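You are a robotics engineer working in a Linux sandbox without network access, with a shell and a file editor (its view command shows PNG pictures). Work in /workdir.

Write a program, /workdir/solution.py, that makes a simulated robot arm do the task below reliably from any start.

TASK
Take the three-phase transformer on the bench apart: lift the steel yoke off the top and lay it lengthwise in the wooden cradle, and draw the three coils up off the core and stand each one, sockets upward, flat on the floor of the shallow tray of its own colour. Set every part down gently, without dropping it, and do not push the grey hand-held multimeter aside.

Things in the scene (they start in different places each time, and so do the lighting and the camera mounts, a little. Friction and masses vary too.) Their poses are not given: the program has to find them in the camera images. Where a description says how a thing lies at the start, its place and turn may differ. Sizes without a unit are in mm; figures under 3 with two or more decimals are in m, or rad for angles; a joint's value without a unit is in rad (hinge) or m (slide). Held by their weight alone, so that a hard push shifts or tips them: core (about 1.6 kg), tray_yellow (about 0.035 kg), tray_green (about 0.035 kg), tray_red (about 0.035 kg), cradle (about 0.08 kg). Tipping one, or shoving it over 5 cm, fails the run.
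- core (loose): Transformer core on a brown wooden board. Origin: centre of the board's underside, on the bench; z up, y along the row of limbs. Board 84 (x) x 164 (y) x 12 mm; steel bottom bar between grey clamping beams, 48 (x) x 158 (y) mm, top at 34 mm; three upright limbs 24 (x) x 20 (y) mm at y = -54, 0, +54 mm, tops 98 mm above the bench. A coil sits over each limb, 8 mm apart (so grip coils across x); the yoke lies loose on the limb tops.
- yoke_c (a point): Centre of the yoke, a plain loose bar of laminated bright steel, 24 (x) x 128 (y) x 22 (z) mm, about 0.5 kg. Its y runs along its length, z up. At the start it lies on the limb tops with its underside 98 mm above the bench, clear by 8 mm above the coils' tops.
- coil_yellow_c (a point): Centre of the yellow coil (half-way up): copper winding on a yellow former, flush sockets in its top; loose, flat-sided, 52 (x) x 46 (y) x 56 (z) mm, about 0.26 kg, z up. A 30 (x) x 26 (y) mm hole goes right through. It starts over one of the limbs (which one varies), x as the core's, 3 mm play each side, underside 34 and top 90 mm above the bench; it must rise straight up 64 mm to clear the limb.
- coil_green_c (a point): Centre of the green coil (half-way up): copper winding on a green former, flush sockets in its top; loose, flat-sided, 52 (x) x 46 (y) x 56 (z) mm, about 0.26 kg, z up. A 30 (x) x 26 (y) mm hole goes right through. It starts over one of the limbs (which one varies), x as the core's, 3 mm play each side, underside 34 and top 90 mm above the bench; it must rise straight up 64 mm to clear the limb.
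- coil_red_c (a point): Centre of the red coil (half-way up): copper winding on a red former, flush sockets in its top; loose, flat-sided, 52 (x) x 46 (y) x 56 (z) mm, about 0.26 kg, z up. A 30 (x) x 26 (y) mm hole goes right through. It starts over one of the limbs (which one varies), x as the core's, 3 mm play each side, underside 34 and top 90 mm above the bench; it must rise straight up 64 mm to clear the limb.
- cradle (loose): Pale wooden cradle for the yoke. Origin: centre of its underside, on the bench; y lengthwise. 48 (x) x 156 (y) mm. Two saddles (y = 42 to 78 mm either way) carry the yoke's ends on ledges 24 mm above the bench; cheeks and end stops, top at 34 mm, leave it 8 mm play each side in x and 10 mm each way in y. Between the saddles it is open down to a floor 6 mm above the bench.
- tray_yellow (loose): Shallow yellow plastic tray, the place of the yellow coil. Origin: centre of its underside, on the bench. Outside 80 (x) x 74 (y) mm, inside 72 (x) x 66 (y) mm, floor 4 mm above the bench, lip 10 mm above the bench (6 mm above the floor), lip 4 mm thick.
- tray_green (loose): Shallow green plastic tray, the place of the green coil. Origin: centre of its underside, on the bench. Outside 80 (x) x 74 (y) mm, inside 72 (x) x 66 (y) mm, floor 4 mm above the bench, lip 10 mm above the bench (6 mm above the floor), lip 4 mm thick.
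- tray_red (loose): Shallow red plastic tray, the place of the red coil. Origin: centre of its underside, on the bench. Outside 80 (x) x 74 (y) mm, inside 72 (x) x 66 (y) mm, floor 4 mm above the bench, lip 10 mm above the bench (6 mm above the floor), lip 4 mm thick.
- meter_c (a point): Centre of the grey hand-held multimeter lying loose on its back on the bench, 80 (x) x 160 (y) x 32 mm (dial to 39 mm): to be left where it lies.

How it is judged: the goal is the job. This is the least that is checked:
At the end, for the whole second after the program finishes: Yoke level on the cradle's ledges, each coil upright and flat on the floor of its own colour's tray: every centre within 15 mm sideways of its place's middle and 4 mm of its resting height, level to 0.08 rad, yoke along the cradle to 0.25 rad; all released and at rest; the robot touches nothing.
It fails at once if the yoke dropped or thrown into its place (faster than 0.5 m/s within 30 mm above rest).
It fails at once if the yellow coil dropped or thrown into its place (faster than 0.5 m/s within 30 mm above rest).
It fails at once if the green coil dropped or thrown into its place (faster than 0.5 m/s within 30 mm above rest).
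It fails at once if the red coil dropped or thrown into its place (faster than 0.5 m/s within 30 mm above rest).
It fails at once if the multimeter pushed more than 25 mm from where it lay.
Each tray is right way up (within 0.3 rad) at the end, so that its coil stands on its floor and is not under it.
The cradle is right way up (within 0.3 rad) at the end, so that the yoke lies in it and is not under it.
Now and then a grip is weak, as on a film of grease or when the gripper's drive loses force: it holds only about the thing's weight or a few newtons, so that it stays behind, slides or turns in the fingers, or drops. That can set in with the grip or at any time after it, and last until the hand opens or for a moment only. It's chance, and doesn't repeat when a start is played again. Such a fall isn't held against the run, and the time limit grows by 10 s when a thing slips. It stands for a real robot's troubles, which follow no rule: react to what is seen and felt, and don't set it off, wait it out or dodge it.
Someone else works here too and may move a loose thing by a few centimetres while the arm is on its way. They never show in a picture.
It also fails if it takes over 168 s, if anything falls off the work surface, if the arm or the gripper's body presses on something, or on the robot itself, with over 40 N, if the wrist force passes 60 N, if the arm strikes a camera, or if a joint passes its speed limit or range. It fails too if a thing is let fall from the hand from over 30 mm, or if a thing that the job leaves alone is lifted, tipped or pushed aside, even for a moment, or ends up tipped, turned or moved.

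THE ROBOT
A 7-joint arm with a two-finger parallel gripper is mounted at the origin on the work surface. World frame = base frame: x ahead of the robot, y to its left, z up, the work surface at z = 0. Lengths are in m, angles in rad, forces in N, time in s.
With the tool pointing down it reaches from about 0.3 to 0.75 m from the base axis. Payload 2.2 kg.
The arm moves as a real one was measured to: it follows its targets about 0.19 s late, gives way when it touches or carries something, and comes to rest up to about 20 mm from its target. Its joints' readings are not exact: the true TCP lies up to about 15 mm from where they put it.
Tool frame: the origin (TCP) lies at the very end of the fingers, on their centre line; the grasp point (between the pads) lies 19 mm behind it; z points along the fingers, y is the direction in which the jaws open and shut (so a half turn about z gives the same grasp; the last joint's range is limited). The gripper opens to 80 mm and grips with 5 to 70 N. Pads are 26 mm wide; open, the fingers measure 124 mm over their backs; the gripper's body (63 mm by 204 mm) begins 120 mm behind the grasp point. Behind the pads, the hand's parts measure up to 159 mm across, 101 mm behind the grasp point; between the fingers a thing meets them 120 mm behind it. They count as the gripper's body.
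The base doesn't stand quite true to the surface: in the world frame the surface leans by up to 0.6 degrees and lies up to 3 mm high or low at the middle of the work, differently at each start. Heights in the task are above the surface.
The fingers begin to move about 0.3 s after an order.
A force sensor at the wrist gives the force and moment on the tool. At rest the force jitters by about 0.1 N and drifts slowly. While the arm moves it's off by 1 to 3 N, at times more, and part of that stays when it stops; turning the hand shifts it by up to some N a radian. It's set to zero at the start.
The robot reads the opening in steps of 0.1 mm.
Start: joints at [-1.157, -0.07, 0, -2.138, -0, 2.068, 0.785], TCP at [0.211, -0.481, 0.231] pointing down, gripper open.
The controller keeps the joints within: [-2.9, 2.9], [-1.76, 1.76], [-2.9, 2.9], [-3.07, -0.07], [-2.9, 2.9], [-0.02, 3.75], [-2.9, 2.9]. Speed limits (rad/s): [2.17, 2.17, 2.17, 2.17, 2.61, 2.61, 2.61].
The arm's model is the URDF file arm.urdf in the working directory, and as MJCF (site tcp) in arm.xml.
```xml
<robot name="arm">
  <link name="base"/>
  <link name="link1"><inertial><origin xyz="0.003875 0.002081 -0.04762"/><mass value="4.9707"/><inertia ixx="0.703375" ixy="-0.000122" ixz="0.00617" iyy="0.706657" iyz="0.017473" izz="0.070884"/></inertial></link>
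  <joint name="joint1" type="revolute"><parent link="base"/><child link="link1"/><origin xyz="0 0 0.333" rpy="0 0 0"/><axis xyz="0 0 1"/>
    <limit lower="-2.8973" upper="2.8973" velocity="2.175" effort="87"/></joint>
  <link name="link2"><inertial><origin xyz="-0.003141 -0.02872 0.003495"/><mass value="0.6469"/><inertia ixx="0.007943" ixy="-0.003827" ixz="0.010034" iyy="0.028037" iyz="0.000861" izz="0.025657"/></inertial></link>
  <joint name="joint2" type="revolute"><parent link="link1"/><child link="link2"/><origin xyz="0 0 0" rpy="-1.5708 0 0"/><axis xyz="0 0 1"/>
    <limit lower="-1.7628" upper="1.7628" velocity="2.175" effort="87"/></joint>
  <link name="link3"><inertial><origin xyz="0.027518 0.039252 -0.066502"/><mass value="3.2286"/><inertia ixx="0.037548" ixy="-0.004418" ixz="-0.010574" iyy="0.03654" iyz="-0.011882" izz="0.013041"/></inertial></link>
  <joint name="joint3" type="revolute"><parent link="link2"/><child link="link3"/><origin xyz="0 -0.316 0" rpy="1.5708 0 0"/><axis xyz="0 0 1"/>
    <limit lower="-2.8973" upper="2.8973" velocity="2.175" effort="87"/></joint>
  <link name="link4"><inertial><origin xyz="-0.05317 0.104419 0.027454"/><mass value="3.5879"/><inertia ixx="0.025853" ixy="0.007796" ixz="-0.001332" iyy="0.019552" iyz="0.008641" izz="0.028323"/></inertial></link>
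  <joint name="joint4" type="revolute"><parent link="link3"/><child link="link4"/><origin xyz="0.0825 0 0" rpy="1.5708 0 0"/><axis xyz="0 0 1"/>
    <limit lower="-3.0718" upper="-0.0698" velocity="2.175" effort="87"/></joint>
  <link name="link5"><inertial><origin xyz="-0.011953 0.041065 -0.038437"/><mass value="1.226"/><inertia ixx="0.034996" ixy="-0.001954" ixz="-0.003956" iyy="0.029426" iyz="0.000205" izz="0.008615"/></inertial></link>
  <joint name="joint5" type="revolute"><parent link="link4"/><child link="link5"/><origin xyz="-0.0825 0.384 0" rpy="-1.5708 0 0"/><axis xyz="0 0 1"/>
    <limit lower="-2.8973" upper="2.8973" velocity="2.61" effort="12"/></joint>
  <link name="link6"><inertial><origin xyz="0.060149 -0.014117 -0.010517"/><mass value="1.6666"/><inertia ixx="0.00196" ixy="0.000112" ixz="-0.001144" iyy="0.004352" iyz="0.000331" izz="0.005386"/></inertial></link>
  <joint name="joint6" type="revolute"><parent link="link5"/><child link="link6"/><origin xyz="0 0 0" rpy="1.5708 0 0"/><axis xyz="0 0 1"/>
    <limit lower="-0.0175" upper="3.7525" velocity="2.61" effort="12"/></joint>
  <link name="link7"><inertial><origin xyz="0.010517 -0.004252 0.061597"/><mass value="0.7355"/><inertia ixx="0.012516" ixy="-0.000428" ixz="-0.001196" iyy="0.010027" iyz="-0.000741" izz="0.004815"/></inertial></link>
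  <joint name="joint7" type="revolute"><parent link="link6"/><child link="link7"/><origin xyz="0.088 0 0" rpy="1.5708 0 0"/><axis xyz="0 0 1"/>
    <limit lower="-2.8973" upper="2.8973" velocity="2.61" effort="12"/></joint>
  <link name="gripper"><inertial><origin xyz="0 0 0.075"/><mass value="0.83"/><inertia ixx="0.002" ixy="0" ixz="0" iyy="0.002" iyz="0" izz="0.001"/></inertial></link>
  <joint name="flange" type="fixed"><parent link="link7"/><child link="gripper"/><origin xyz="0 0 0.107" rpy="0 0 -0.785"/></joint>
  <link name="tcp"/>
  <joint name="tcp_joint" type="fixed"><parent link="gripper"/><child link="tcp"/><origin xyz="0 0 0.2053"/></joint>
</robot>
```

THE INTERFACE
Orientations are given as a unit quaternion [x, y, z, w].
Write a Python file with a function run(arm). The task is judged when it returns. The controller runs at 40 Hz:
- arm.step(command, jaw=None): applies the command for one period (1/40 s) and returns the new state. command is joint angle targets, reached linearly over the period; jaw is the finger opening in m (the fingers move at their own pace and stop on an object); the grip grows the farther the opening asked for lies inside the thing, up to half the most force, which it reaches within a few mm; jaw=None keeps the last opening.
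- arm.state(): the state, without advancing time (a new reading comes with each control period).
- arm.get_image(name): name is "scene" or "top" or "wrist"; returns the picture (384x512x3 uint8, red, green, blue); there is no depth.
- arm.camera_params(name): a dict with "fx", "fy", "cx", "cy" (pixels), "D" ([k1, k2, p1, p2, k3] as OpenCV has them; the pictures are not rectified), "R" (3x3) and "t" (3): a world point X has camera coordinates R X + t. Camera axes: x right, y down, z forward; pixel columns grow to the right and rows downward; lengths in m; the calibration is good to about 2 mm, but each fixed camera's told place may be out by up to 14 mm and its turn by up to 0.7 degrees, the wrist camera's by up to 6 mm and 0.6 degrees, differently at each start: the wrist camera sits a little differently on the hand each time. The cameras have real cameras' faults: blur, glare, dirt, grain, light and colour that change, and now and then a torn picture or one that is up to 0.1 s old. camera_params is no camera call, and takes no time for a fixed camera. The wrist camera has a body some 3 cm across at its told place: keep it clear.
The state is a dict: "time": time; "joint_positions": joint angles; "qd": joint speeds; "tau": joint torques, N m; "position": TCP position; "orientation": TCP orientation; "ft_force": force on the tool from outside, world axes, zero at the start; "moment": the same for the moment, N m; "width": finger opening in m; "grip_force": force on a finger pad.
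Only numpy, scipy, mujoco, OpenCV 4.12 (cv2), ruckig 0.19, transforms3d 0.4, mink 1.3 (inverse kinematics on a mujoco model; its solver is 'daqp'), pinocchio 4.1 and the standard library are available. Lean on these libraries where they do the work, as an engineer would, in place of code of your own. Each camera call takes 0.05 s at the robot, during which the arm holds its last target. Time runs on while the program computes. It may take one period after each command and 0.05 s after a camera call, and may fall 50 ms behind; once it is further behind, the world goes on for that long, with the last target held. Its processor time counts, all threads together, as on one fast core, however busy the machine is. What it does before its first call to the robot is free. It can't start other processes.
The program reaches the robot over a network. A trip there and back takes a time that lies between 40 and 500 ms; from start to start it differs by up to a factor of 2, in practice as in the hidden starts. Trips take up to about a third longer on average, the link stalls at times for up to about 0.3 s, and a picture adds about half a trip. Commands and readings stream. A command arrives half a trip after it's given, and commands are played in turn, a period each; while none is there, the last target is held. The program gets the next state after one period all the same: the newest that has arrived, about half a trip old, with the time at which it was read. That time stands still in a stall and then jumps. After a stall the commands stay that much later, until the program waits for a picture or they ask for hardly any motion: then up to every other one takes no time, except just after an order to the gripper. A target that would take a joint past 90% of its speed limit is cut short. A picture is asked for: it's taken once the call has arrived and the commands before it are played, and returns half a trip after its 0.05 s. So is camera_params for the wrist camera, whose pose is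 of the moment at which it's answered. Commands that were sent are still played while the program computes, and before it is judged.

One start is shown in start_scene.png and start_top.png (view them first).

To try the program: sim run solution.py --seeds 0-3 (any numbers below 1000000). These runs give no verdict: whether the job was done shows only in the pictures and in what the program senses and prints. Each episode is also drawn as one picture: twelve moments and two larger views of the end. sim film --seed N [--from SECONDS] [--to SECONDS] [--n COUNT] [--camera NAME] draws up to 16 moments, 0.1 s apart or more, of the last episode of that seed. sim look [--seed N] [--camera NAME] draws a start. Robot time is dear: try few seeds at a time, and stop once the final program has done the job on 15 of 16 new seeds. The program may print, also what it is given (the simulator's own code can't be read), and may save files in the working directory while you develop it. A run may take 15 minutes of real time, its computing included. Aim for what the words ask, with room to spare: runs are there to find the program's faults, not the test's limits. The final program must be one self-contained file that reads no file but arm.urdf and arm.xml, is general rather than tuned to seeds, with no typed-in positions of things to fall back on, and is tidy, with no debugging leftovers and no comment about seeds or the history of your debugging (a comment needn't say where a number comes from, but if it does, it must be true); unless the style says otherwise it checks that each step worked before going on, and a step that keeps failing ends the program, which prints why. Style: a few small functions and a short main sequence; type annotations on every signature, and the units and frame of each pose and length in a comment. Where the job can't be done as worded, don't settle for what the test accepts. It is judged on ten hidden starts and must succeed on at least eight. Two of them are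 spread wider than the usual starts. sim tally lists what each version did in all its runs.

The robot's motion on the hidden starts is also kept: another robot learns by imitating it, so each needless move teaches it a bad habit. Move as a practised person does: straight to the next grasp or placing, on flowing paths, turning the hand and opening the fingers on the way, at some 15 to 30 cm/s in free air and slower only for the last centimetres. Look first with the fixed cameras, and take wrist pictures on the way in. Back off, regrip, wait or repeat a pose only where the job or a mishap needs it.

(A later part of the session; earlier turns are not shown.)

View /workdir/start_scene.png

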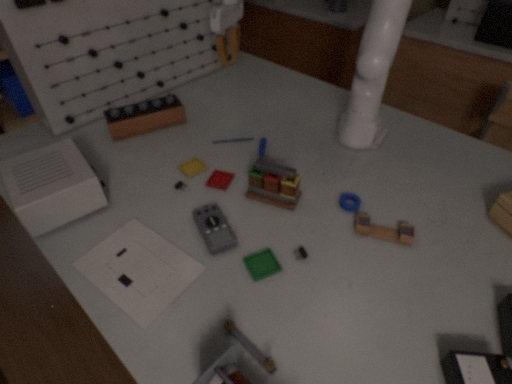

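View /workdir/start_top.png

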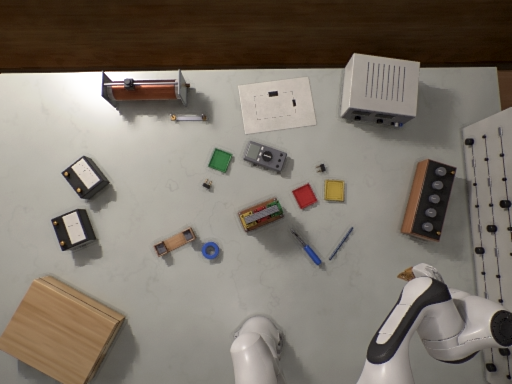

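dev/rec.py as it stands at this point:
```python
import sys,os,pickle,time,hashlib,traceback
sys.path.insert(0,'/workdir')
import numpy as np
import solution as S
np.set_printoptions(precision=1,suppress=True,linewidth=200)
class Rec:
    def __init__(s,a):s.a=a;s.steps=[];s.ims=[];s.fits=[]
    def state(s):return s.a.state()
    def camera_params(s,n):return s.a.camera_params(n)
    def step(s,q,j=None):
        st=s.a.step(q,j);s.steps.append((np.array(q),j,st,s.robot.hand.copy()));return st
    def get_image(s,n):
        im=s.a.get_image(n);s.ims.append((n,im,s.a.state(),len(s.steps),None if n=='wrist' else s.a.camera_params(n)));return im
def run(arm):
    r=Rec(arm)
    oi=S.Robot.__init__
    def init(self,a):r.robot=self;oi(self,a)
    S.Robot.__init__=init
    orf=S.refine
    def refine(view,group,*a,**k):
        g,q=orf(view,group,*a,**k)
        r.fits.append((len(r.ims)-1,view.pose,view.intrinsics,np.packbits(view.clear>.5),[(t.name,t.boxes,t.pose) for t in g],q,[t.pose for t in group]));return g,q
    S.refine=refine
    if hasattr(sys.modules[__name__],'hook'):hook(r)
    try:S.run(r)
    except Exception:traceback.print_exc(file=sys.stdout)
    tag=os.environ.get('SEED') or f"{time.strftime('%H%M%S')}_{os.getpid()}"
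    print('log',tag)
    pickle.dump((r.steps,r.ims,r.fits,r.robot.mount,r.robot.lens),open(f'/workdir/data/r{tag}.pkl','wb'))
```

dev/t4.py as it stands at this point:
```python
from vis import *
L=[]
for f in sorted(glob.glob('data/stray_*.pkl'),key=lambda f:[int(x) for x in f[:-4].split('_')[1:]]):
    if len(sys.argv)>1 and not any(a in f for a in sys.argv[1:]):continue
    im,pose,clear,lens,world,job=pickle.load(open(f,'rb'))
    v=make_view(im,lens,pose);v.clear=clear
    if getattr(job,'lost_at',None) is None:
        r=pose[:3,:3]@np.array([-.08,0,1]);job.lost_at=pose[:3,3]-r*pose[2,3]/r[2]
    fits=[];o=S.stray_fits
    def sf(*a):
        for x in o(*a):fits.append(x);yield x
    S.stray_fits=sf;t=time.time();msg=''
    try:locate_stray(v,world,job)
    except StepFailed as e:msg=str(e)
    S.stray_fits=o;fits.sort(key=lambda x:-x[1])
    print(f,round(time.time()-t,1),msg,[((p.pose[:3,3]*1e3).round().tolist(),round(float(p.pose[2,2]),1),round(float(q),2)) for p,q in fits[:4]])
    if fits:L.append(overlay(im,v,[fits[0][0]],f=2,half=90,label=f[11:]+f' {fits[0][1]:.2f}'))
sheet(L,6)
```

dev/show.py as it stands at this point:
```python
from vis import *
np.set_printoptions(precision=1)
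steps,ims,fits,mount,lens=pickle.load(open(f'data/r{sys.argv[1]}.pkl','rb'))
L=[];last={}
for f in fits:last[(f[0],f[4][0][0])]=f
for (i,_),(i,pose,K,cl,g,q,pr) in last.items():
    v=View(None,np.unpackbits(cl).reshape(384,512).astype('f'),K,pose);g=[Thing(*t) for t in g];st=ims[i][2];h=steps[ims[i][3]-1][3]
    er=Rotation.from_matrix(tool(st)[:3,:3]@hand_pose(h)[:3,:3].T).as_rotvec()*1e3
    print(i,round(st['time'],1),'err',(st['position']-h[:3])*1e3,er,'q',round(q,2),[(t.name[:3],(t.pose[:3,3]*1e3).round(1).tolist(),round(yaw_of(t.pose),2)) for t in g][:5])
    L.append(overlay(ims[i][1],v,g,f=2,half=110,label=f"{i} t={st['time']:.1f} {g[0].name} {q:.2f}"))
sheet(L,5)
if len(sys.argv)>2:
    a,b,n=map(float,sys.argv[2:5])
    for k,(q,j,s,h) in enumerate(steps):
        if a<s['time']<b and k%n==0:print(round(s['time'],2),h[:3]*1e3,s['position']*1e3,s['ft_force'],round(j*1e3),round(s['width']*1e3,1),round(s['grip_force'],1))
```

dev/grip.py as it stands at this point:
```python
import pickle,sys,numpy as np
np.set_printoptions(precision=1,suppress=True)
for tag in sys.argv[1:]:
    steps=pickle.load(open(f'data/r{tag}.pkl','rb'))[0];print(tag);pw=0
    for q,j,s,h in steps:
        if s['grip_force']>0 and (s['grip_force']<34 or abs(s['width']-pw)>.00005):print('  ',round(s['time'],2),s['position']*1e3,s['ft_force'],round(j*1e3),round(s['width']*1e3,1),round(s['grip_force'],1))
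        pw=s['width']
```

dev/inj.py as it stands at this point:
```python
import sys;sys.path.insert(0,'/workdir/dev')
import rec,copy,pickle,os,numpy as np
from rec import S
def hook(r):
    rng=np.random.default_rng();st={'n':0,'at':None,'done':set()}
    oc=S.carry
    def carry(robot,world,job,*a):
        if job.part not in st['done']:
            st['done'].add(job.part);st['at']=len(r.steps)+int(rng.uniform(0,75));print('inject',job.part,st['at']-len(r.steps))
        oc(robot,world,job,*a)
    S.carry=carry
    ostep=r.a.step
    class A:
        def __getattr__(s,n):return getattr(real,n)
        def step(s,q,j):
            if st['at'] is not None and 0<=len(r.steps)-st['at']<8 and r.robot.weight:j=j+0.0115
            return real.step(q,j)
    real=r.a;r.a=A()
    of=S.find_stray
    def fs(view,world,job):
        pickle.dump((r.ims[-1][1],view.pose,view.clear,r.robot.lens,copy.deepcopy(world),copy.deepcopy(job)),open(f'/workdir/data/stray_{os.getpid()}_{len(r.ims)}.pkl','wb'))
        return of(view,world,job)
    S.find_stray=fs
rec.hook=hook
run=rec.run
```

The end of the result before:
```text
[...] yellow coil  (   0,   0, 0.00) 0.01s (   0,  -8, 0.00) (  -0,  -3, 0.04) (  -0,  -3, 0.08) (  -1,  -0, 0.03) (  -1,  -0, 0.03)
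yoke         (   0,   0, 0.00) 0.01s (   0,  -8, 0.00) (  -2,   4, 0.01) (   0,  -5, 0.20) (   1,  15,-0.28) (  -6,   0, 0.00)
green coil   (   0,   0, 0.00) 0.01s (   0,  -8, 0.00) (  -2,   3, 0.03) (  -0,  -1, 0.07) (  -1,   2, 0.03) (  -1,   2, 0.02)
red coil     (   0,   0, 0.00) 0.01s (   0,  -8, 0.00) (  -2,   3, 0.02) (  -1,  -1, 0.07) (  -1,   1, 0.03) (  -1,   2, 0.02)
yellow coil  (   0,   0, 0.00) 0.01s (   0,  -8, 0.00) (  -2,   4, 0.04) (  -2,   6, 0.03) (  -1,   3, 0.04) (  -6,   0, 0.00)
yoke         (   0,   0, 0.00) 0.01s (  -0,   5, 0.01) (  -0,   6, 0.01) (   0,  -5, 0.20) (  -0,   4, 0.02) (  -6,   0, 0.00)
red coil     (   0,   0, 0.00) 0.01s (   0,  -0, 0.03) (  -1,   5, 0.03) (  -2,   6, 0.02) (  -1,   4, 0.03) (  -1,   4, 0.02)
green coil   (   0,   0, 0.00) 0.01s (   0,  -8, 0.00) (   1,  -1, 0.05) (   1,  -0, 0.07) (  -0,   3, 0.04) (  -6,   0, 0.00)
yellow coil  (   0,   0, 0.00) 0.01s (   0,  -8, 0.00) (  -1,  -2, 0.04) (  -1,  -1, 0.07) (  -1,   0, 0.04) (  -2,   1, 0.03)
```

```bash
cd /workdir; mv data/stray_* data/r08*.pkl data/old; cat > dev/inj.py <<'E'
import sys;sys.path.insert(0,'/workdir/dev')
import rec,copy,pickle,os,numpy as np
from rec import S
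MODES=open('/workdir/dev/modes').read().split()
def hook(r):
    rng=np.random.default_rng();st={'at':None,'n':0,'mode':{}};order=list(rng.permutation(MODES))
    oc=S.carry
    def carry(robot,world,job,*a):
        if job.part not in st['mode']:
            m=st['mode'][job.part]=order.pop() if order else 'none';print('INJECT',job.part,m,round(robot.state['time'],1))
            if m=='stay':st['at'],st['n']=len(r.steps)-1,24
            if m=='lift':st['at'],st['n']=len(r.steps)+int(rng.uniform(2,10)),16
            if m=='air':st['at'],st['n']=len(r.steps)+int(rng.uniform(20,50)),10
        oc(robot,world,job,*a)
        if st['mode'][job.part]=='moved':
            a=rng.uniform(0,6.28);world.update(S.moved([world.things[job.place]],(.022*np.cos(a),.022*np.sin(a),0)))
        if st['mode'][job.part]=='low':st['at'],st['n']=len(r.steps)+int(rng.uniform(8,16)),10
        st['mode'][job.part]='done'
    S.carry=carry
    class A:
        def __getattr__(s,n):return getattr(real,n)
        def step(s,q,j):
            if st['at'] is not None and 0<=len(r.steps)-st['at']<st['n'] and r.robot.weight:j=j+0.0105+(.006 if j>.03 else 0)
            return real.step(q,j)
    real=r.a;r.a=A()
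    of=S.locate_stray
    def fs(view,world,job):
        pickle.dump((r.ims[-1][1],view.pose,view.clear,r.robot.lens,copy.deepcopy(world),copy.deepcopy(job)),open(f'/workdir/data/stray_{os.getpid()}_{len(r.ims)}.pkl','wb'))
        of(view,world,job);print('   stray',world.things[job.part].pose[:3,3]*1e3)
    S.locate_stray=fs
rec.hook=hook
run=rec.run
E
echo "stay lift moved low" > dev/modes; sim run dev/inj.py --seeds 15-18
```

```text
seed 15: ran (45.38 s, 7.75 s of it while the program computed)
  peaks (forces smoothed over 0.04 s; joint_speed as a share of its limit): {'wrist_N': 25.25, 'joint_speed': 0.39}
  printed:
    INJECT yoke lift 8.2
    yoke: it slipped out of the fingers
       stray [491.5 -27.7  13.3]
       stray [497.6 -22.5  66.6]
    yoke: the fingers ran into something
       stray [497.7 -22.5  74.7]
       stray [497.7 -21.   68.6]
    yoke: the fingers ran into something
       stray [499.5 -18.7  77.6]
       stray [499.3 -16.9  70.5]
    yoke: the fingers ran into something
       stray [494.1 -22.9  37.9]
       stray [498.8 -17.4  71.8]
    yoke: the fingers ran into something
       stray [480.2 -46.7  13.4]
       stray [493.6 -26.5  69.7]
    yoke: the fingers ran into something
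    Stopped: the yoke could not be brought to the cradle
    log 081725_835
seed 16: ran (62.8 s, 3.17 s of it while the program computed)
  peaks (forces smoothed over 0.04 s; joint_speed as a share of its limit): {'wrist_N': 8.76, 'joint_speed': 0.6}; upsets: ['cradle was moved 20 mm at 8.9 s']
  printed:
    INJECT yoke lift 7.8
    yoke: it slipped out of the fingers
       stray [517.   93.3 110.7]
       stray [509.7 100.  117.4]
       release 1.8 0.96 [ 2.6  0.3 35.9]
    INJECT green coil stay 25.1
    green coil: it slipped out of the fingers
       release 2.5 1.0 [-0.2 -0.4 33.9]
    INJECT red coil low 39.6
       release 13.3 1.0 [-1.7 -1.  44.3]
    INJECT yellow coil moved 49.3
       release 8.2 0.0 [ 0.8 -1.6 40.3]
    yellow coil: it came down beside the middle of the yellow tray
       release -0.7 0.99 [ 0.1 -0.6 31.4]
    log 081747_837
seed 17: ran (69.82 s, 2.96 s of it while the program computed)
  peaks (forces smoothed over 0.04 s; joint_speed as a share of its limit): {'wrist_N': 7.09, 'joint_speed': 0.66}
  printed:
    INJECT yoke low 8.7
       release 9.7 0.74 [ 2.2 -0.8 45.7]
    INJECT green coil lift 17.5
    green coil: it slipped out of the fingers
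    green coil: it slipped out of the fingers
       release 4.6 0.99 [ 0.2 -2.2 37.7]
    INJECT red coil stay 36.3
    red coil: it slipped out of the fingers
       release 2.2 0.98 [ 0.9 -0.4 33.7]
    INJECT yellow coil moved 51.3
    yellow coil: it slipped out of the fingers
       release 7.8 0.22 [ 2.5  1.  39.7]
    yellow coil: it came down beside the middle of the yellow tray
       release -0.2 0.99 [ 2.5 -2.8 32.3]
    log 081846_836
seed 18: ran (68.12 s, 3.44 s of it while the program computed)
  peaks (forces smoothed over 0.04 s; joint_speed as a share of its limit): {'wrist_N': 13.16, 'joint_speed': 0.54}; upsets: ['cradle was moved 35 mm at 9.8 s']
  printed:
    INJECT yoke lift 8.6
    yoke: it slipped out of the fingers
       stray [544.6 115.1 112.9]
       stray [537.5 121.3 110.7]
       release -6.8 0.85 [ 1.1 -0.2 28.9]
    INJECT green coil moved 27.1
       release 5.8 0.22 [-1.5 -0.2 38.4]
    green coil: it came down beside the middle of the green tray
       release 0.6 0.98 [ 2.1  0.  32.6]
    INJECT yellow coil stay 42.3
    yellow coil: it slipped out of the fingers
       release -2.9 0.99 [ 0.1 -3.5 30.3]
    INJECT red coil low 58.9
       release 13.7 1.0 [-2.9 -1.3 45.3]
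    log 081754_839
seed 15 drawn, picture: /workdir/pics/film_25_15.png
seed 16 drawn, picture: /workdir/pics/film_25_16.png
seed 17 drawn, picture: /workdir/pics/film_25_17.png
seed 18 drawn, picture: /workdir/pics/film_25_18.png
4 run
```

```bash
cd /workdir; python dev/t4.py stray_835; python dev/show.py 081846_836 17 58 3 > dev/o.txt; cp dev/m.png dev/m2.png; awk '($1>23&&$1<29)||($1>50.5&&$1<54)' dev/o.txt | grep -v err; python dev/t4.py stray_835 >/dev/null; python - <<'E'
import cv2,numpy as np
cv2.imwrite('dev/m2.png',np.vstack([cv2.imread(f'pics/film_25_{s}.png')[675:] for s in (15,16,17,18)]))
E
```

View /workdir/dev/m.png

View /workdir/dev/m2.png

```text
data/stray_835_5.pkl 1.0  [([491.0, -28.0, 13.0], 1.0, 0.67), ([479.0, -51.0, 15.0], 1.0, 0.65), ([488.0, -43.0, 41.0], 1.0, 0.61), ([487.0, -37.0, 15.0], 1.0, 0.57)]
data/stray_835_6.pkl 1.3  [([498.0, -23.0, 67.0], 1.0, 0.81), ([495.0, -24.0, 39.0], 1.0, 0.77), ([481.0, -47.0, 10.0], 1.0, 0.77), ([495.0, -20.0, 11.0], 1.0, 0.73)]
data/stray_835_7.pkl 1.2  [([498.0, -22.0, 75.0], 1.0, 0.81), ([480.0, -48.0, 15.0], 1.0, 0.8), ([495.0, -24.0, 37.0], 1.0, 0.78), ([487.0, -35.0, 11.0], 1.0, 0.68)]
data/stray_835_8.pkl 1.2  [([498.0, -21.0, 69.0], 1.0, 0.72), ([495.0, -23.0, 40.0], 1.0, 0.69), ([480.0, -47.0, 13.0], 1.0, 0.52), ([654.0, -27.0, 15.0], 1.0, 0.46)]
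data/stray_835_9.pkl 1.3  [([499.0, -19.0, 78.0], 1.0, 0.77), ([501.0, -18.0, 99.0], 1.0, 0.73), ([494.0, -23.0, 37.0], 1.0, 0.62), ([494.0, -18.0, 13.0], 1.0, 0.54)]
data/stray_835_10.pkl 1.3  [([499.0, -17.0, 70.0], 1.0, 0.69), ([494.0, -22.0, 39.0], 1.0, 0.59), ([653.0, -26.0, 16.0], 1.0, 0.5), ([473.0, -63.0, 41.0], 1.0, 0.41)]
data/stray_835_11.pkl 1.3  [([494.0, -23.0, 38.0], 1.0, 0.79), ([480.0, -47.0, 14.0], 1.0, 0.79), ([495.0, -18.0, 13.0], 1.0, 0.75), ([499.0, -18.0, 78.0], 1.0, 0.73)]
data/stray_835_12.pkl 1.3  [([499.0, -17.0, 72.0], 1.0, 0.76), ([493.0, -20.0, 40.0], 1.0, 0.51), ([652.0, -9.0, 18.0], 1.0, 0.46), ([500.0, -18.0, 99.0], 1.0, 0.46)]
data/stray_835_13.pkl 1.3  [([480.0, -47.0, 13.0], 1.0, 0.8), ([494.0, -23.0, 38.0], 1.0, 0.8), ([497.0, -21.0, 73.0], 1.0, 0.77), ([493.0, -22.0, 13.0], 1.0, 0.71)]
data/stray_835_14.pkl 1.4  [([494.0, -26.0, 70.0], 1.0, 0.74), ([471.0, -66.0, 39.0], 1.0, 0.52), ([502.0, -55.0, 12.0], 1.0, 0.46), ([479.0, -48.0, 15.0], 1.0, 0.45)]
23.02 [485.4 -81.5 123.3] [486.6 -81.8  57.8] [ 0.1 -1.2 -3. ] 36 50.5 34.9
23.1 [485.4 -81.5 136.5] [486.3 -81.7  62.8] [-1.7 -0.3 -5.3] 36 50.5 34.9
23.18 [485.5 -81.5 148.3] [486.5 -81.7  75.2] [-0.1 -1.  -2.6] 36 50.9 23.3
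23.26 [486.4 -82.  156.8] [487.4 -81.8  90.4] [-0.  -2.3 -1.4] 36 50.9 19.0
23.32 [489.3 -83.5 161.1] [488.2 -81.9 104.8] [-1.2 -1.3 -1.6] 36 50.4 18.8
23.4 [495.4 -86.8 162.5] [488.6 -81.9 120.1] [ 0.1 -0.4  1.7] 36 44.4 0.0
23.47 [504.8 -91.8 162.6] [489.1 -81.9 133. ] [ 0.1 -0.9  0. ] 36 38.1 0.0
23.57 [512.2 -95.8 162.6] [489.3 -82.  150.9] [-2.5 -2.2  0.1] 36 36.3 0.0
23.63 [515.2 -97.4 162.6] [489.5 -82.  160.2] [-2.1 -1.6  1.3] 36 36.1 0.0
23.7 [515.2 -97.4 162.6] [490.7 -82.2 166.1] [-1.1 -1.9  0.9] 80 36.0 0.0
23.77 [514.3 -96.9 162. ] [494.  -83.3 168.8] [-1.8 -1.2  0.2] 80 36.0 0.0
23.82 [511.3 -95.3 160.1] [497.9 -85.3 169.1] [-2.1 -1.7  2. ] 80 36.0 0.0
23.93 [506.1 -92.5 156.6] [510.8 -92.5 168.1] [-0.6 -1.  -0.3] 80 36.0 0.0
23.99 [499.8 -89.1 152.5] [517.4 -96.6 167.2] [ 1.4 -2.2 -0.4] 80 36.0 0.0
24.08 [493.5 -85.8 148.3] [519.3 -98.3 166.2] [-0.7 -1.7 -0.6] 80 36.0 0.0
24.16 [488.6 -83.2 145.1] [518.8 -98.2 166. ] [ 0.  -1.8  0.3] 80 36.0 0.0
24.24 [486.1 -81.8 143.5] [516.3 -97.7 164. ] [ 1.2 -3.8  0.1] 80 36.0 0.0
24.28 [485.4 -81.5 143. ] [513.6 -97.  161.7] [ 1.6 -3.3 -0.5] 80 36.0 0.0
24.36 [485.4 -81.5 143. ] [507.  -93.9 156.3] [ 0.6 -2.2 -0.9] 80 40.0 0.0
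24.46 [485.4 -81.5 143. ] [496.8 -88.1 148.8] [-0.7 -2.5 -0.7] 80 49.3 0.0
24.53 [485.4 -81.5 143. ] [490.3 -84.1 144.4] [-1.  -1.9 -0.9] 80 56.6 0.0
24.6 [485.4 -81.5 143. ] [486.6 -81.7 142. ] [-1.9 -1.   1.2] 80 63.4 0.0
24.68 [485.4 -81.5 143. ] [485.2 -80.8 141.4] [-0.5 -1.1  0.1] 80 71.6 0.0
25.38 [485.4 -81.5 143. ] [485.7 -80.9 142.2] [-0.1 -1.2  0.4] 80 80.0 0.0
25.44 [485.7 -81.8 142.3] [485.7 -80.9 142.2] [-0.1 -1.1  0.4] 80 80.0 0.0
25.51 [486.6 -83.1 139.4] [485.7 -80.9 142.2] [-0.  -1.1  0.5] 80 80.0 0.0
25.57 [487.6 -84.5 132.7] [485.7 -80.9 142.2] [-0.  -1.   0.4] 80 80.0 0.0
25.67 [488.1 -85.2 122.1] [485.7 -80.9 142.2] [-0.1 -1.   0.3] 80 80.0 0.0
25.73 [488.2 -85.2 109.2] [485.7 -80.9 142.2] [-0.1 -1.1  0.4] 80 80.0 0.0
25.82 [488.2 -85.2  95.8] [485.8 -80.9 142.2] [-0.4 -1.   0.5] 80 80.0 0.0
25.89 [488.2 -85.2  83.1] [486.4 -81.1 140.7] [-1.2 -1.3  1.6] 80 80.0 0.0
25.97 [488.2 -85.2  73. ] [487.8 -82.3 135. ] [-0.4 -1.5  2. ] 36 80.0 0.0
26.05 [488.2 -85.2  66.8] [488.6 -83.9 122.4] [ 1.  -0.9  2.7] 36 80.0 0.0
26.1 [488.2 -85.2  64.3] [488.2 -84.3 112.7] [ 0.8 -2.9 -0.6] 36 80.0 0.0
26.19 [488.2 -85.2  63.8] [487.4 -84.5  94.5] [-0.3 -0.8 -0.9] 36 80.0 0.0
26.27 [488.2 -85.2  63.8] [487.2 -84.5  80.1] [ 0.2 -0.1 -0.3] 36 80.0 0.0
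26.34 [488.2 -85.2  63.8] [487.5 -84.6  71.1] [-0.6 -1.4 -0.9] 36 80.0 0.0
26.42 [488.2 -85.2  63.8] [488.  -84.7  64.5] [-0.7 -1.2 -1.2] 36 80.0 0.0
26.49 [488.2 -85.2  63.8] [488.4 -84.8  62.4] [-0.8 -0.8 -0.4] 36 80.0 0.0
26.57 [488.2 -85.2  63.8] [489.  -84.9  62.5] [-0.2 -1.1  0.3] 36 79.9 0.0
26.63 [488.2 -85.2  63.8] [489.1 -84.9  62.5] [-0.2 -1.1  0.3] 36 75.9 0.0
26.72 [488.2 -85.2  63.8] [489.1 -85.   62.5] [-0.3 -1.2  0.4] 36 68.3 0.0
26.79 [488.2 -85.2  63.8] [489.1 -84.9  62.5] [-0.3 -1.2  0.4] 36 60.9 0.0
26.87 [488.2 -85.2  63.8] [489.  -84.9  62.5] [-0.2 -0.7  1. ] 36 53.5 0.3
26.94 [488.2 -85.2  63.8] [488.9 -84.9  62.4] [-2.  -0.1  4.8] 36 50.2 35.0
26.98 [488.2 -85.2  64.4] [488.9 -84.9  62.4] [-2.  -0.   4.5] 36 50.2 35.0
27.09 [488.2 -85.2  67.3] [488.8 -84.9  62.4] [-2.1 -0.1  4.5] 36 50.2 35.0
27.16 [488.2 -85.2  74.1] [488.9 -84.9  62.4] [-2.  -0.1  4.4] 36 50.2 35.0
27.24 [488.2 -85.2  84.7] [488.9 -84.9  62.4] [-2.1 -0.1  4.6] 36 50.2 35.0
27.31 [488.2 -85.2  97.5] [488.9 -84.9  62.4] [-2.   0.   4.6] 36 50.2 35.0
27.38 [488.2 -85.2 111. ] [488.9 -84.9  62.5] [-1.5 -0.2  1.7] 36 50.2 35.0
27.43 [488.2 -85.2 124.5] [489.  -84.9  62.6] [-1.2 -0.3 -2.7] 36 50.2 35.0
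27.54 [488.2 -85.2 138. ] [488.9 -84.9  66.6] [-0.5 -0.1 -3.6] 36 50.2 35.0
27.62 [488.2 -85.2 150.4] [489.  -84.8  76.1] [-1.1 -1.2 -4.2] 36 50.2 35.0
27.69 [488.7 -85.5 160.2] [488.9 -84.8  90. ] [-2.  -0.9 -2.1] 36 50.2 35.0
27.73 [490.8 -86.6 165.9] [488.8 -84.8  98.7] [-2.2 -1.4 -1.6] 36 50.2 35.0
27.83 [495.9 -89.2 168.1] [488.6 -84.7 119.1] [-1.2 -0.5 -1.1] 36 50.2 35.0
27.92 [504.3 -93.5 168.4] [488.9 -84.7 135. ] [ 0.9 -1.4 -2.4] 36 50.2 35.0
27.98 [516.  -99.5 168.4] [489.6 -84.8 147.1] [ 0.5 -1.8 -1.4] 36 50.2 35.0
28.07 [ 530.2 -106.7  168.4] [490.3 -84.9 160.8] [-0.7 -1.2 -2. ] 36 50.2 35.0
28.15 [ 545.7 -114.7  168.4] [491.7 -85.5 167.7] [-1.5 -0.8 -0.6] 36 50.2 35.0
28.22 [ 561.2 -122.6  168.4] [494.4 -87.  170.2] [-1.1 -0.  -2.3] 36 50.2 35.0
28.29 [ 575.6 -130.   168.4] [500.5 -90.3 170.6] [-2.5  0.2 -2.3] 36 50.2 35.0
28.36 [ 587.7 -136.2  168.4] [509.6 -95.  169.9] [-2.9  0.3 -2.3] 36 50.2 35.0
28.45 [ 596.5 -140.7  168.2] [ 526.8 -103.6  169. ] [-1.1  0.2 -2.2] 36 50.2 35.0
28.52 [ 601.9 -143.4  166.4] [ 541.3 -110.9  168.8] [-0.9 -2.8 -2.1] 36 50.2 35.0
28.59 [ 604.4 -144.7  163.5] [ 557.9 -119.4  168.9] [-1.3 -0.6 -2.5] 36 50.2 35.0
28.67 [ 605.  -145.   161.2] [ 573.4 -127.3  169.2] [ 1.2 -2.  -3.2] 36 50.2 35.0
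28.75 [ 605.  -145.   160.6] [ 587.9 -134.9  169.4] [ 0.7 -3.6 -3.1] 36 50.2 35.0
28.78 [ 605.  -145.   160.6] [ 592.5 -137.4  169.5] [ 1.4 -3.8 -2.7] 36 50.2 35.0
50.51 [540.1  12.9  62.6] [539.6  12.5 114.4] [ 0.1 -0.7 -0.9] 36 80.0 0.0
50.58 [540.1  12.9  61.5] [539.2  12.4 101. ] [-1.  -1.7  1.1] 36 80.0 0.0
50.66 [540.1  12.9  61.4] [539.1  12.4  85.4] [ 0.8 -1.5  0.3] 36 80.0 0.0
50.73 [540.1  12.9  61.4] [539.3  12.3  74.6] [-0.2 -0.2 -1. ] 36 80.0 0.0
50.81 [540.1  12.9  61.4] [539.6  12.3  64.7] [ 0.1 -0.9 -1.2] 36 80.0 0.0
50.88 [540.1  12.9  61.4] [540.   12.3  60.6] [-0.4 -1.4 -1.3] 36 80.0 0.0
50.93 [540.1  12.9  61.4] [540.3  12.3  60.2] [-0.6 -1.2 -0.3] 36 80.0 0.0
51.03 [540.1  12.9  61.4] [540.8  12.3  60.4] [-0.1 -1.1  0.3] 36 76.6 0.0
51.1 [540.1  12.9  61.4] [540.8  12.3  60.4] [-0.  -1.1  0.4] 36 70.7 0.0
51.17 [540.1  12.9  61.4] [540.8  12.3  60.4] [-0.1 -1.1  0.2] 36 64.2 0.0
51.25 [540.1  12.9  61.4] [540.8  12.3  60.4] [-2.2 -0.1  0.6] 36 56.0 0.7
51.33 [540.1  12.9  61.4] [540.8  12.3  60.4] [-0.4 -1.5  0.7] 36 50.3 35.0
51.41 [540.1  12.9  61.7] [540.8  12.3  60.4] [-0.5 -1.2  0.5] 36 50.3 35.0
51.48 [540.1  12.9  63.6] [540.8  12.3  60.4] [-0.4 -1.1  0.5] 36 50.8 22.4
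51.56 [540.1  12.9  69. ] [540.8  12.3  60.4] [-0.3 -1.2  0.5] 36 51.3 14.9
51.61 [540.1  12.9  78.4] [540.9  12.3  60.4] [-0.3 -1.2  0.3] 36 51.3 14.8
51.72 [540.1  12.9  90.7] [540.9  12.3  60.4] [-0.3 -1.2  0.4] 36 51.3 14.8
51.77 [540.1  12.9 104.1] [540.9  12.3  60.4] [-0.3 -1.2  0.3] 36 51.3 14.8
51.87 [540.1  12.9 117.6] [541.2  12.3  61. ] [-0.6 -0.7 -1.8] 36 51.3 14.8
51.92 [540.1  12.9 131.1] [541.2  12.4  63.2] [ 0.1 -0.5 -3. ] 36 51.3 14.8
52.02 [540.1  12.9 144.1] [541.4  12.4  73.2] [ 0.7 -1.9 -4.6] 36 50.9 14.8
52.07 [540.1  13.2 155.1] [541.4  12.4  81.9] [-1.4 -0.8 -3.2] 36 50.5 14.7
52.17 [539.6  15.1 162.3] [542.2  12.5 102.8] [-0.4 -1.9 -1.4] 36 41.8 0.0
52.23 [538.6  19.4 165.7] [543.4  12.6 117.5] [0.4 0.4 0.5] 36 37.4 0.0
52.31 [538.3  20.7 166.5] [544.   12.6 133.1] [-0.7 -1.7  0.7] 36 36.3 0.0
52.37 [538.3  20.6 166.2] [544.1  12.7 144.2] [-0.4 -1.9  0.3] 80 36.1 0.0
52.46 [538.5  19.9 164.4] [543.9  12.7 159.3] [-0.2 -1.7  2.1] 80 36.0 0.0
52.52 [538.9  18.2 160.2] [543.5  13.2 167.2] [ 0.2 -2.8  2.3] 80 36.0 0.0
52.61 [539.4  16.2 154.9] [542.4  17.  171.8] [-0.8 -2.2  1.4] 80 36.0 0.0
52.65 [539.8  14.3 150. ] [541.7  19.8 172.3] [-0.8 -1.3  1.6] 80 36.0 0.0
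52.76 [540.1  13.2 147.2] [541.1  22.1 172.1] [-0.1 -1.5  0.5] 80 36.0 0.0
52.83 [540.1  12.9 146.4] [540.9  22.  171.6] [-0.3 -1.3  1.1] 80 36.0 0.0
52.91 [540.1  12.9 146.4] [540.1  21.3 168.2] [-1.2 -0.8  2. ] 80 36.0 0.0
52.99 [540.1  12.9 146.4] [540.1  18.5 160.2] [ 0.9 -1.6  1. ] 80 39.4 0.0
53.07 [540.1  12.9 146.4] [540.   15.4 152.1] [-1.4 -2.   0.8] 80 46.1 0.0
53.12 [540.1  12.9 146.4] [540.   13.7 147.8] [-0.  -1.  -0.6] 80 50.9 0.0
53.21 [540.1  12.9 146.4] [540.1  12.4 144.3] [-0.1 -1.3  0. ] 80 60.0 0.0
53.28 [540.1  12.9 146.4] [540.4  12.4 144.2] [ 0.2 -1.3  0.8] 80 67.5 0.0
53.36 [540.1  12.9 146.4] [540.5  12.4 144.3] [-0.2 -1.2  0.6] 80 75.0 0.0
```

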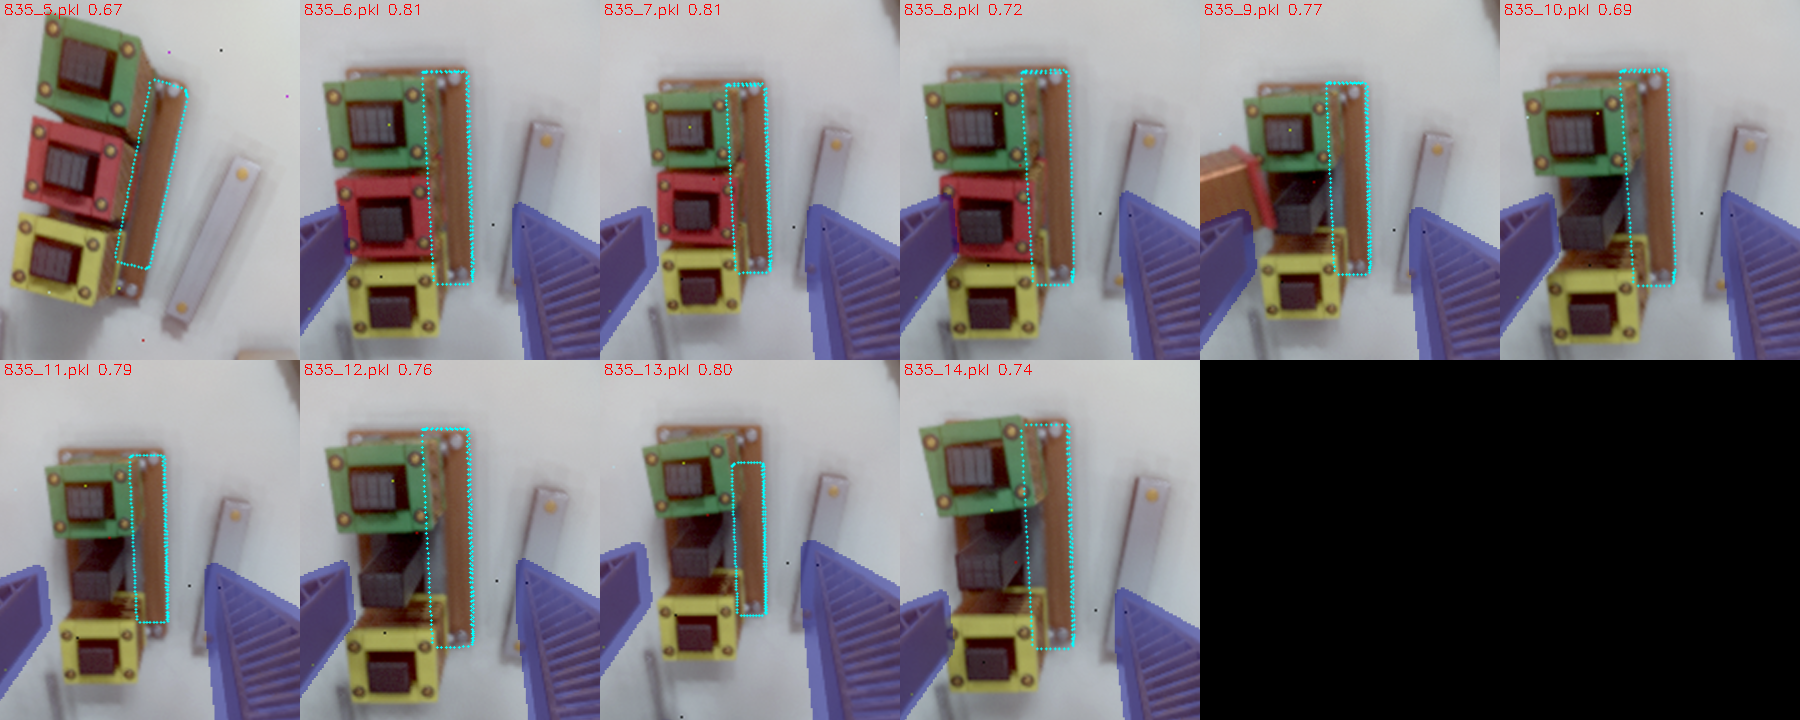

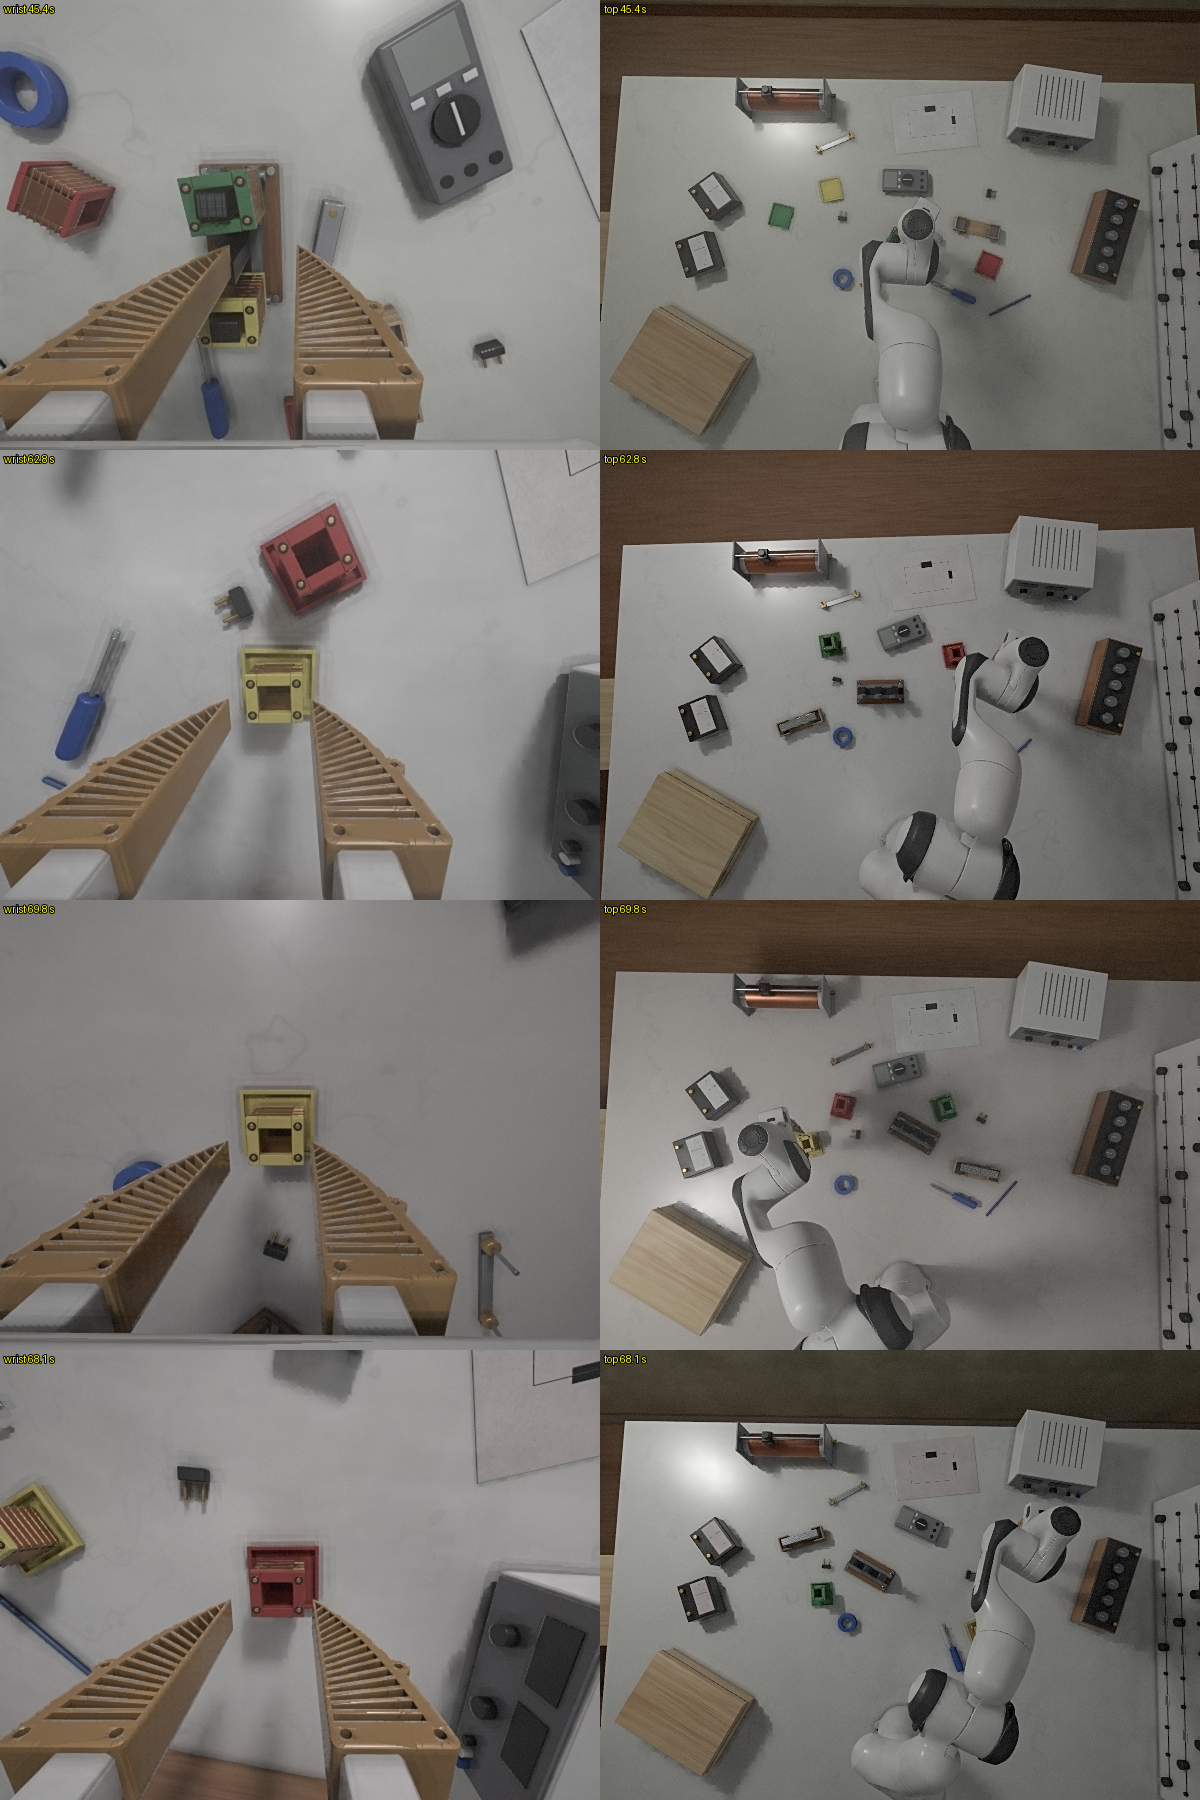

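```bash
cd /workdir; cat > dev/grip.py <<'E'
import pickle,sys,glob,numpy as np
np.set_printoptions(precision=1,suppress=True)
for f in sys.argv[1:]:
    steps=pickle.load(open(f,'rb'))[0];out=[];on=False
    for q,j,s,h in steps:
        g=s['grip_force']
        if not on and g>30 and j<s['width']:on=True;t0=s['time'];tr=[]
        if on and j>s['width']+.003:
            on=False;tr=np.array(tr);m=tr[:,1]<33
            if m.any():out.append(f"[t0={t0:.1f} w={tr[0,2]:.0f} onset+{tr[m,0][0]-t0:.2f} for {m.sum()/40:.2f}s of {len(tr)/40:.1f} min {tr[:,1].min():.0f}]")
        if on:tr.append((s['time'],g,s['width']*1e3))
    print(f[-18:],*out)
E
python dev/grip.py data/old/r*.pkl data/r*.pkl; python dev/show.py 081846_836 22.5 23.5 1 | grep -v err; sim film --seed 17 --from 51.2 --to 52.7 --n 8 --camera wrist
```

```text
d/r080150_5530.pkl [t0=7.3 w=22 onset+0.34 for 0.17s of 3.8 min 26] [t0=17.0 w=50 onset+4.36 for 0.05s of 4.3 min 22]
d/r080154_5529.pkl [t0=28.9 w=50 onset+0.56 for 3.50s of 4.0 min 32]
d/r080530_9256.pkl
d/r080607_9251.pkl
d/r080609_9253.pkl
d/r080616_9254.pkl
/r080756_15405.pkl [t0=7.2 w=22 onset+1.33 for 0.88s of 2.2 min 0]
/r080808_15402.pkl [t0=8.3 w=22 onset+2.59 for 1.60s of 3.5 min 0]
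/r080817_15401.pkl [t0=8.6 w=22 onset+2.18 for 0.47s of 2.6 min 0] [t0=26.3 w=52 onset+0.00 for 0.42s of 0.4 min 4]
/r080817_15404.pkl [t0=7.3 w=22 onset+1.47 for 0.75s of 2.2 min 0] [t0=23.8 w=50 onset+2.43 for 0.50s of 2.9 min 0]
/r081024_20444.pkl [t0=36.7 w=50 onset+0.19 for 0.38s of 4.5 min 15]
/r081029_20447.pkl
/r081030_20443.pkl
/r081030_20445.pkl
/r081148_23641.pkl [t0=39.1 w=50 onset+1.71 for 0.07s of 4.4 min 23]
/r081150_23956.pkl
/r081152_23900.pkl
/r081155_23903.pkl
ta/r081725_835.pkl [t0=8.2 w=22 onset+0.86 for 1.00s of 1.9 min 0]
ta/r081747_837.pkl [t0=7.8 w=22 onset+0.78 for 0.82s of 1.6 min 0] [t0=25.1 w=50 onset+0.57 for 1.07s of 1.6 min 0] [t0=39.6 w=50 onset+4.07 for 0.30s of 4.1 min 0]
ta/r081754_839.pkl [t0=8.6 w=22 onset+0.72 for 0.78s of 1.5 min 0] [t0=42.3 w=50 onset+0.64 for 1.07s of 1.7 min 0] [t0=58.9 w=50 onset+4.62 for 0.35s of 4.6 min 0]
ta/r081846_836.pkl [t0=8.7 w=22 onset+3.47 for 0.30s of 3.2 min 0] [t0=17.5 w=50 onset+0.75 for 0.82s of 1.6 min 0] [t0=22.5 w=50 onset+0.72 for 0.50s of 1.2 min 0] [t0=36.3 w=50 onset+0.62 for 1.10s of 1.7 min 0] [t0=51.3 w=50 onset+0.15 for 0.85s of 1.0 min 0]
22.51 [485.4 -81.5  58.3] [486.1 -81.7  56.6] [-1.  -1.4  1.3] 36 50.5 34.9
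22.53 [485.4 -81.5  58.7] [486.1 -81.7  56.6] [-1.  -1.3  1.7] 36 50.5 34.9
22.57 [485.4 -81.5  59.3] [486.1 -81.7  56.6] [-1.  -1.2  1.6] 36 50.5 34.9
22.59 [485.4 -81.5  60.3] [486.1 -81.7  56.6] [-1.1 -1.3  1.4] 36 50.5 34.9
22.62 [485.4 -81.5  61.6] [486.1 -81.7  56.6] [-1.  -1.3  1.5] 36 50.5 34.9
22.67 [485.4 -81.5  63.3] [486.1 -81.7  56.6] [-1.  -1.2  1.5] 36 50.5 34.9
22.68 [485.4 -81.5  65.6] [486.1 -81.7  56.6] [-1.1 -1.2  1.4] 36 50.5 34.9
22.7 [485.4 -81.5  68.3] [486.1 -81.7  56.6] [-1.  -1.3  1.5] 36 50.5 34.9
22.73 [485.4 -81.5  71.5] [486.1 -81.7  56.6] [-1.  -1.2  1.5] 36 50.5 34.9
22.77 [485.4 -81.5  75.1] [486.1 -81.7  56.6] [-1.  -1.3  1.5] 36 50.5 34.9
22.78 [485.4 -81.5  78.9] [486.1 -81.7  56.6] [-1.1 -1.3  1.4] 36 50.5 34.9
22.8 [485.4 -81.5  83. ] [486.1 -81.7  56.6] [-1.  -1.3  1.6] 36 50.5 34.9
22.82 [485.4 -81.5  87.3] [486.1 -81.7  56.6] [-1.1 -1.1  1.6] 36 50.5 34.9
22.86 [485.4 -81.5  91.8] [486.1 -81.7  56.6] [-1.1 -1.2  1.6] 36 50.5 34.9
22.88 [485.4 -81.5  96.3] [486.1 -81.7  56.6] [-1.1 -1.2  1.4] 36 50.5 34.9
22.91 [485.4 -81.5 100.8] [486.1 -81.7  56.6] [-1.1 -1.3  1.3] 36 50.5 34.9
22.93 [485.4 -81.5 105.3] [486.1 -81.7  56.6] [-0.6 -1.3 -0.3] 36 50.5 34.9
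22.93 [485.4 -81.5 109.8] [486.1 -81.7  56.6] [-0.6 -1.3 -0.3] 36 50.5 34.9
22.95 [485.4 -81.5 114.3] [486.1 -81.7  56.7] [-0.8 -1.2 -2. ] 36 50.5 34.9
23.0 [485.4 -81.5 118.8] [486.4 -81.8  57.2] [-0.6 -1.2 -2.8] 36 50.5 34.9
23.02 [485.4 -81.5 123.3] [486.6 -81.8  57.8] [ 0.1 -1.2 -3. ] 36 50.5 34.9
23.03 [485.4 -81.5 127.8] [486.7 -81.8  58.1] [ 0.1 -1.  -3.5] 36 50.5 34.9
23.06 [485.4 -81.5 132.2] [486.7 -81.8  59.4] [-0.2 -0.7 -3.5] 36 50.5 34.9
23.1 [485.4 -81.5 136.5] [486.3 -81.7  62.8] [-1.7 -0.3 -5.3] 36 50.5 34.9
23.1 [485.4 -81.5 140.7] [486.3 -81.7  62.8] [-1.7 -0.3 -5.3] 36 50.5 34.9
23.1 [485.4 -81.5 144.6] [486.3 -81.7  62.8] [-1.7 -0.3 -5.3] 36 50.5 34.9
23.18 [485.5 -81.5 148.3] [486.5 -81.7  75.2] [-0.1 -1.  -2.6] 36 50.9 23.3
23.21 [485.6 -81.6 151.6] [486.7 -81.7  79.9] [-0.5 -1.3 -0.6] 36 51.0 20.3
23.23 [485.9 -81.7 154.4] [487.1 -81.8  85.1] [ 0.1 -1.4 -1.6] 36 51.0 19.3
23.26 [486.4 -82.  156.8] [487.4 -81.8  90.4] [-0.  -2.3 -1.4] 36 50.9 19.0
23.27 [487.1 -82.3 158.7] [487.5 -81.8  92.2] [ 0.  -2.3 -1.4] 36 50.9 19.0
23.29 [488.  -82.9 160.1] [487.9 -81.8  97.6] [-0.9 -1.5 -1.9] 36 50.8 18.9
23.32 [489.3 -83.5 161.1] [488.2 -81.9 104.8] [-1.2 -1.3 -1.6] 36 50.4 18.8
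23.35 [491.  -84.4 161.8] [488.4 -81.9 110.1] [-1.2 -0.7 -1.8] 36 49.8 18.9
23.38 [493.  -85.5 162.3] [488.5 -81.9 115.2] [-1.  -0.6 -1.3] 36 48.7 18.7
23.4 [495.4 -86.8 162.5] [488.6 -81.9 120.1] [ 0.1 -0.4  1.7] 36 44.4 0.0
23.43 [498.2 -88.3 162.6] [488.9 -81.9 126.6] [ 1.1 -1.4  1.6] 36 40.1 0.0
23.46 [501.3 -89.9 162.6] [489.  -81.9 131.4] [ 0.1 -1.  -0. ] 36 38.5 0.0
23.47 [504.8 -91.8 162.6] [489.1 -81.9 133. ] [ 0.1 -0.9  0. ] 36 38.1 0.0
23.49 [507.8 -93.4 162.6] [489.2 -81.9 137.7] [-1.4 -2.2 -0.9] 36 37.2 0.0
picture: /workdir/pics/part_1_17.png
```

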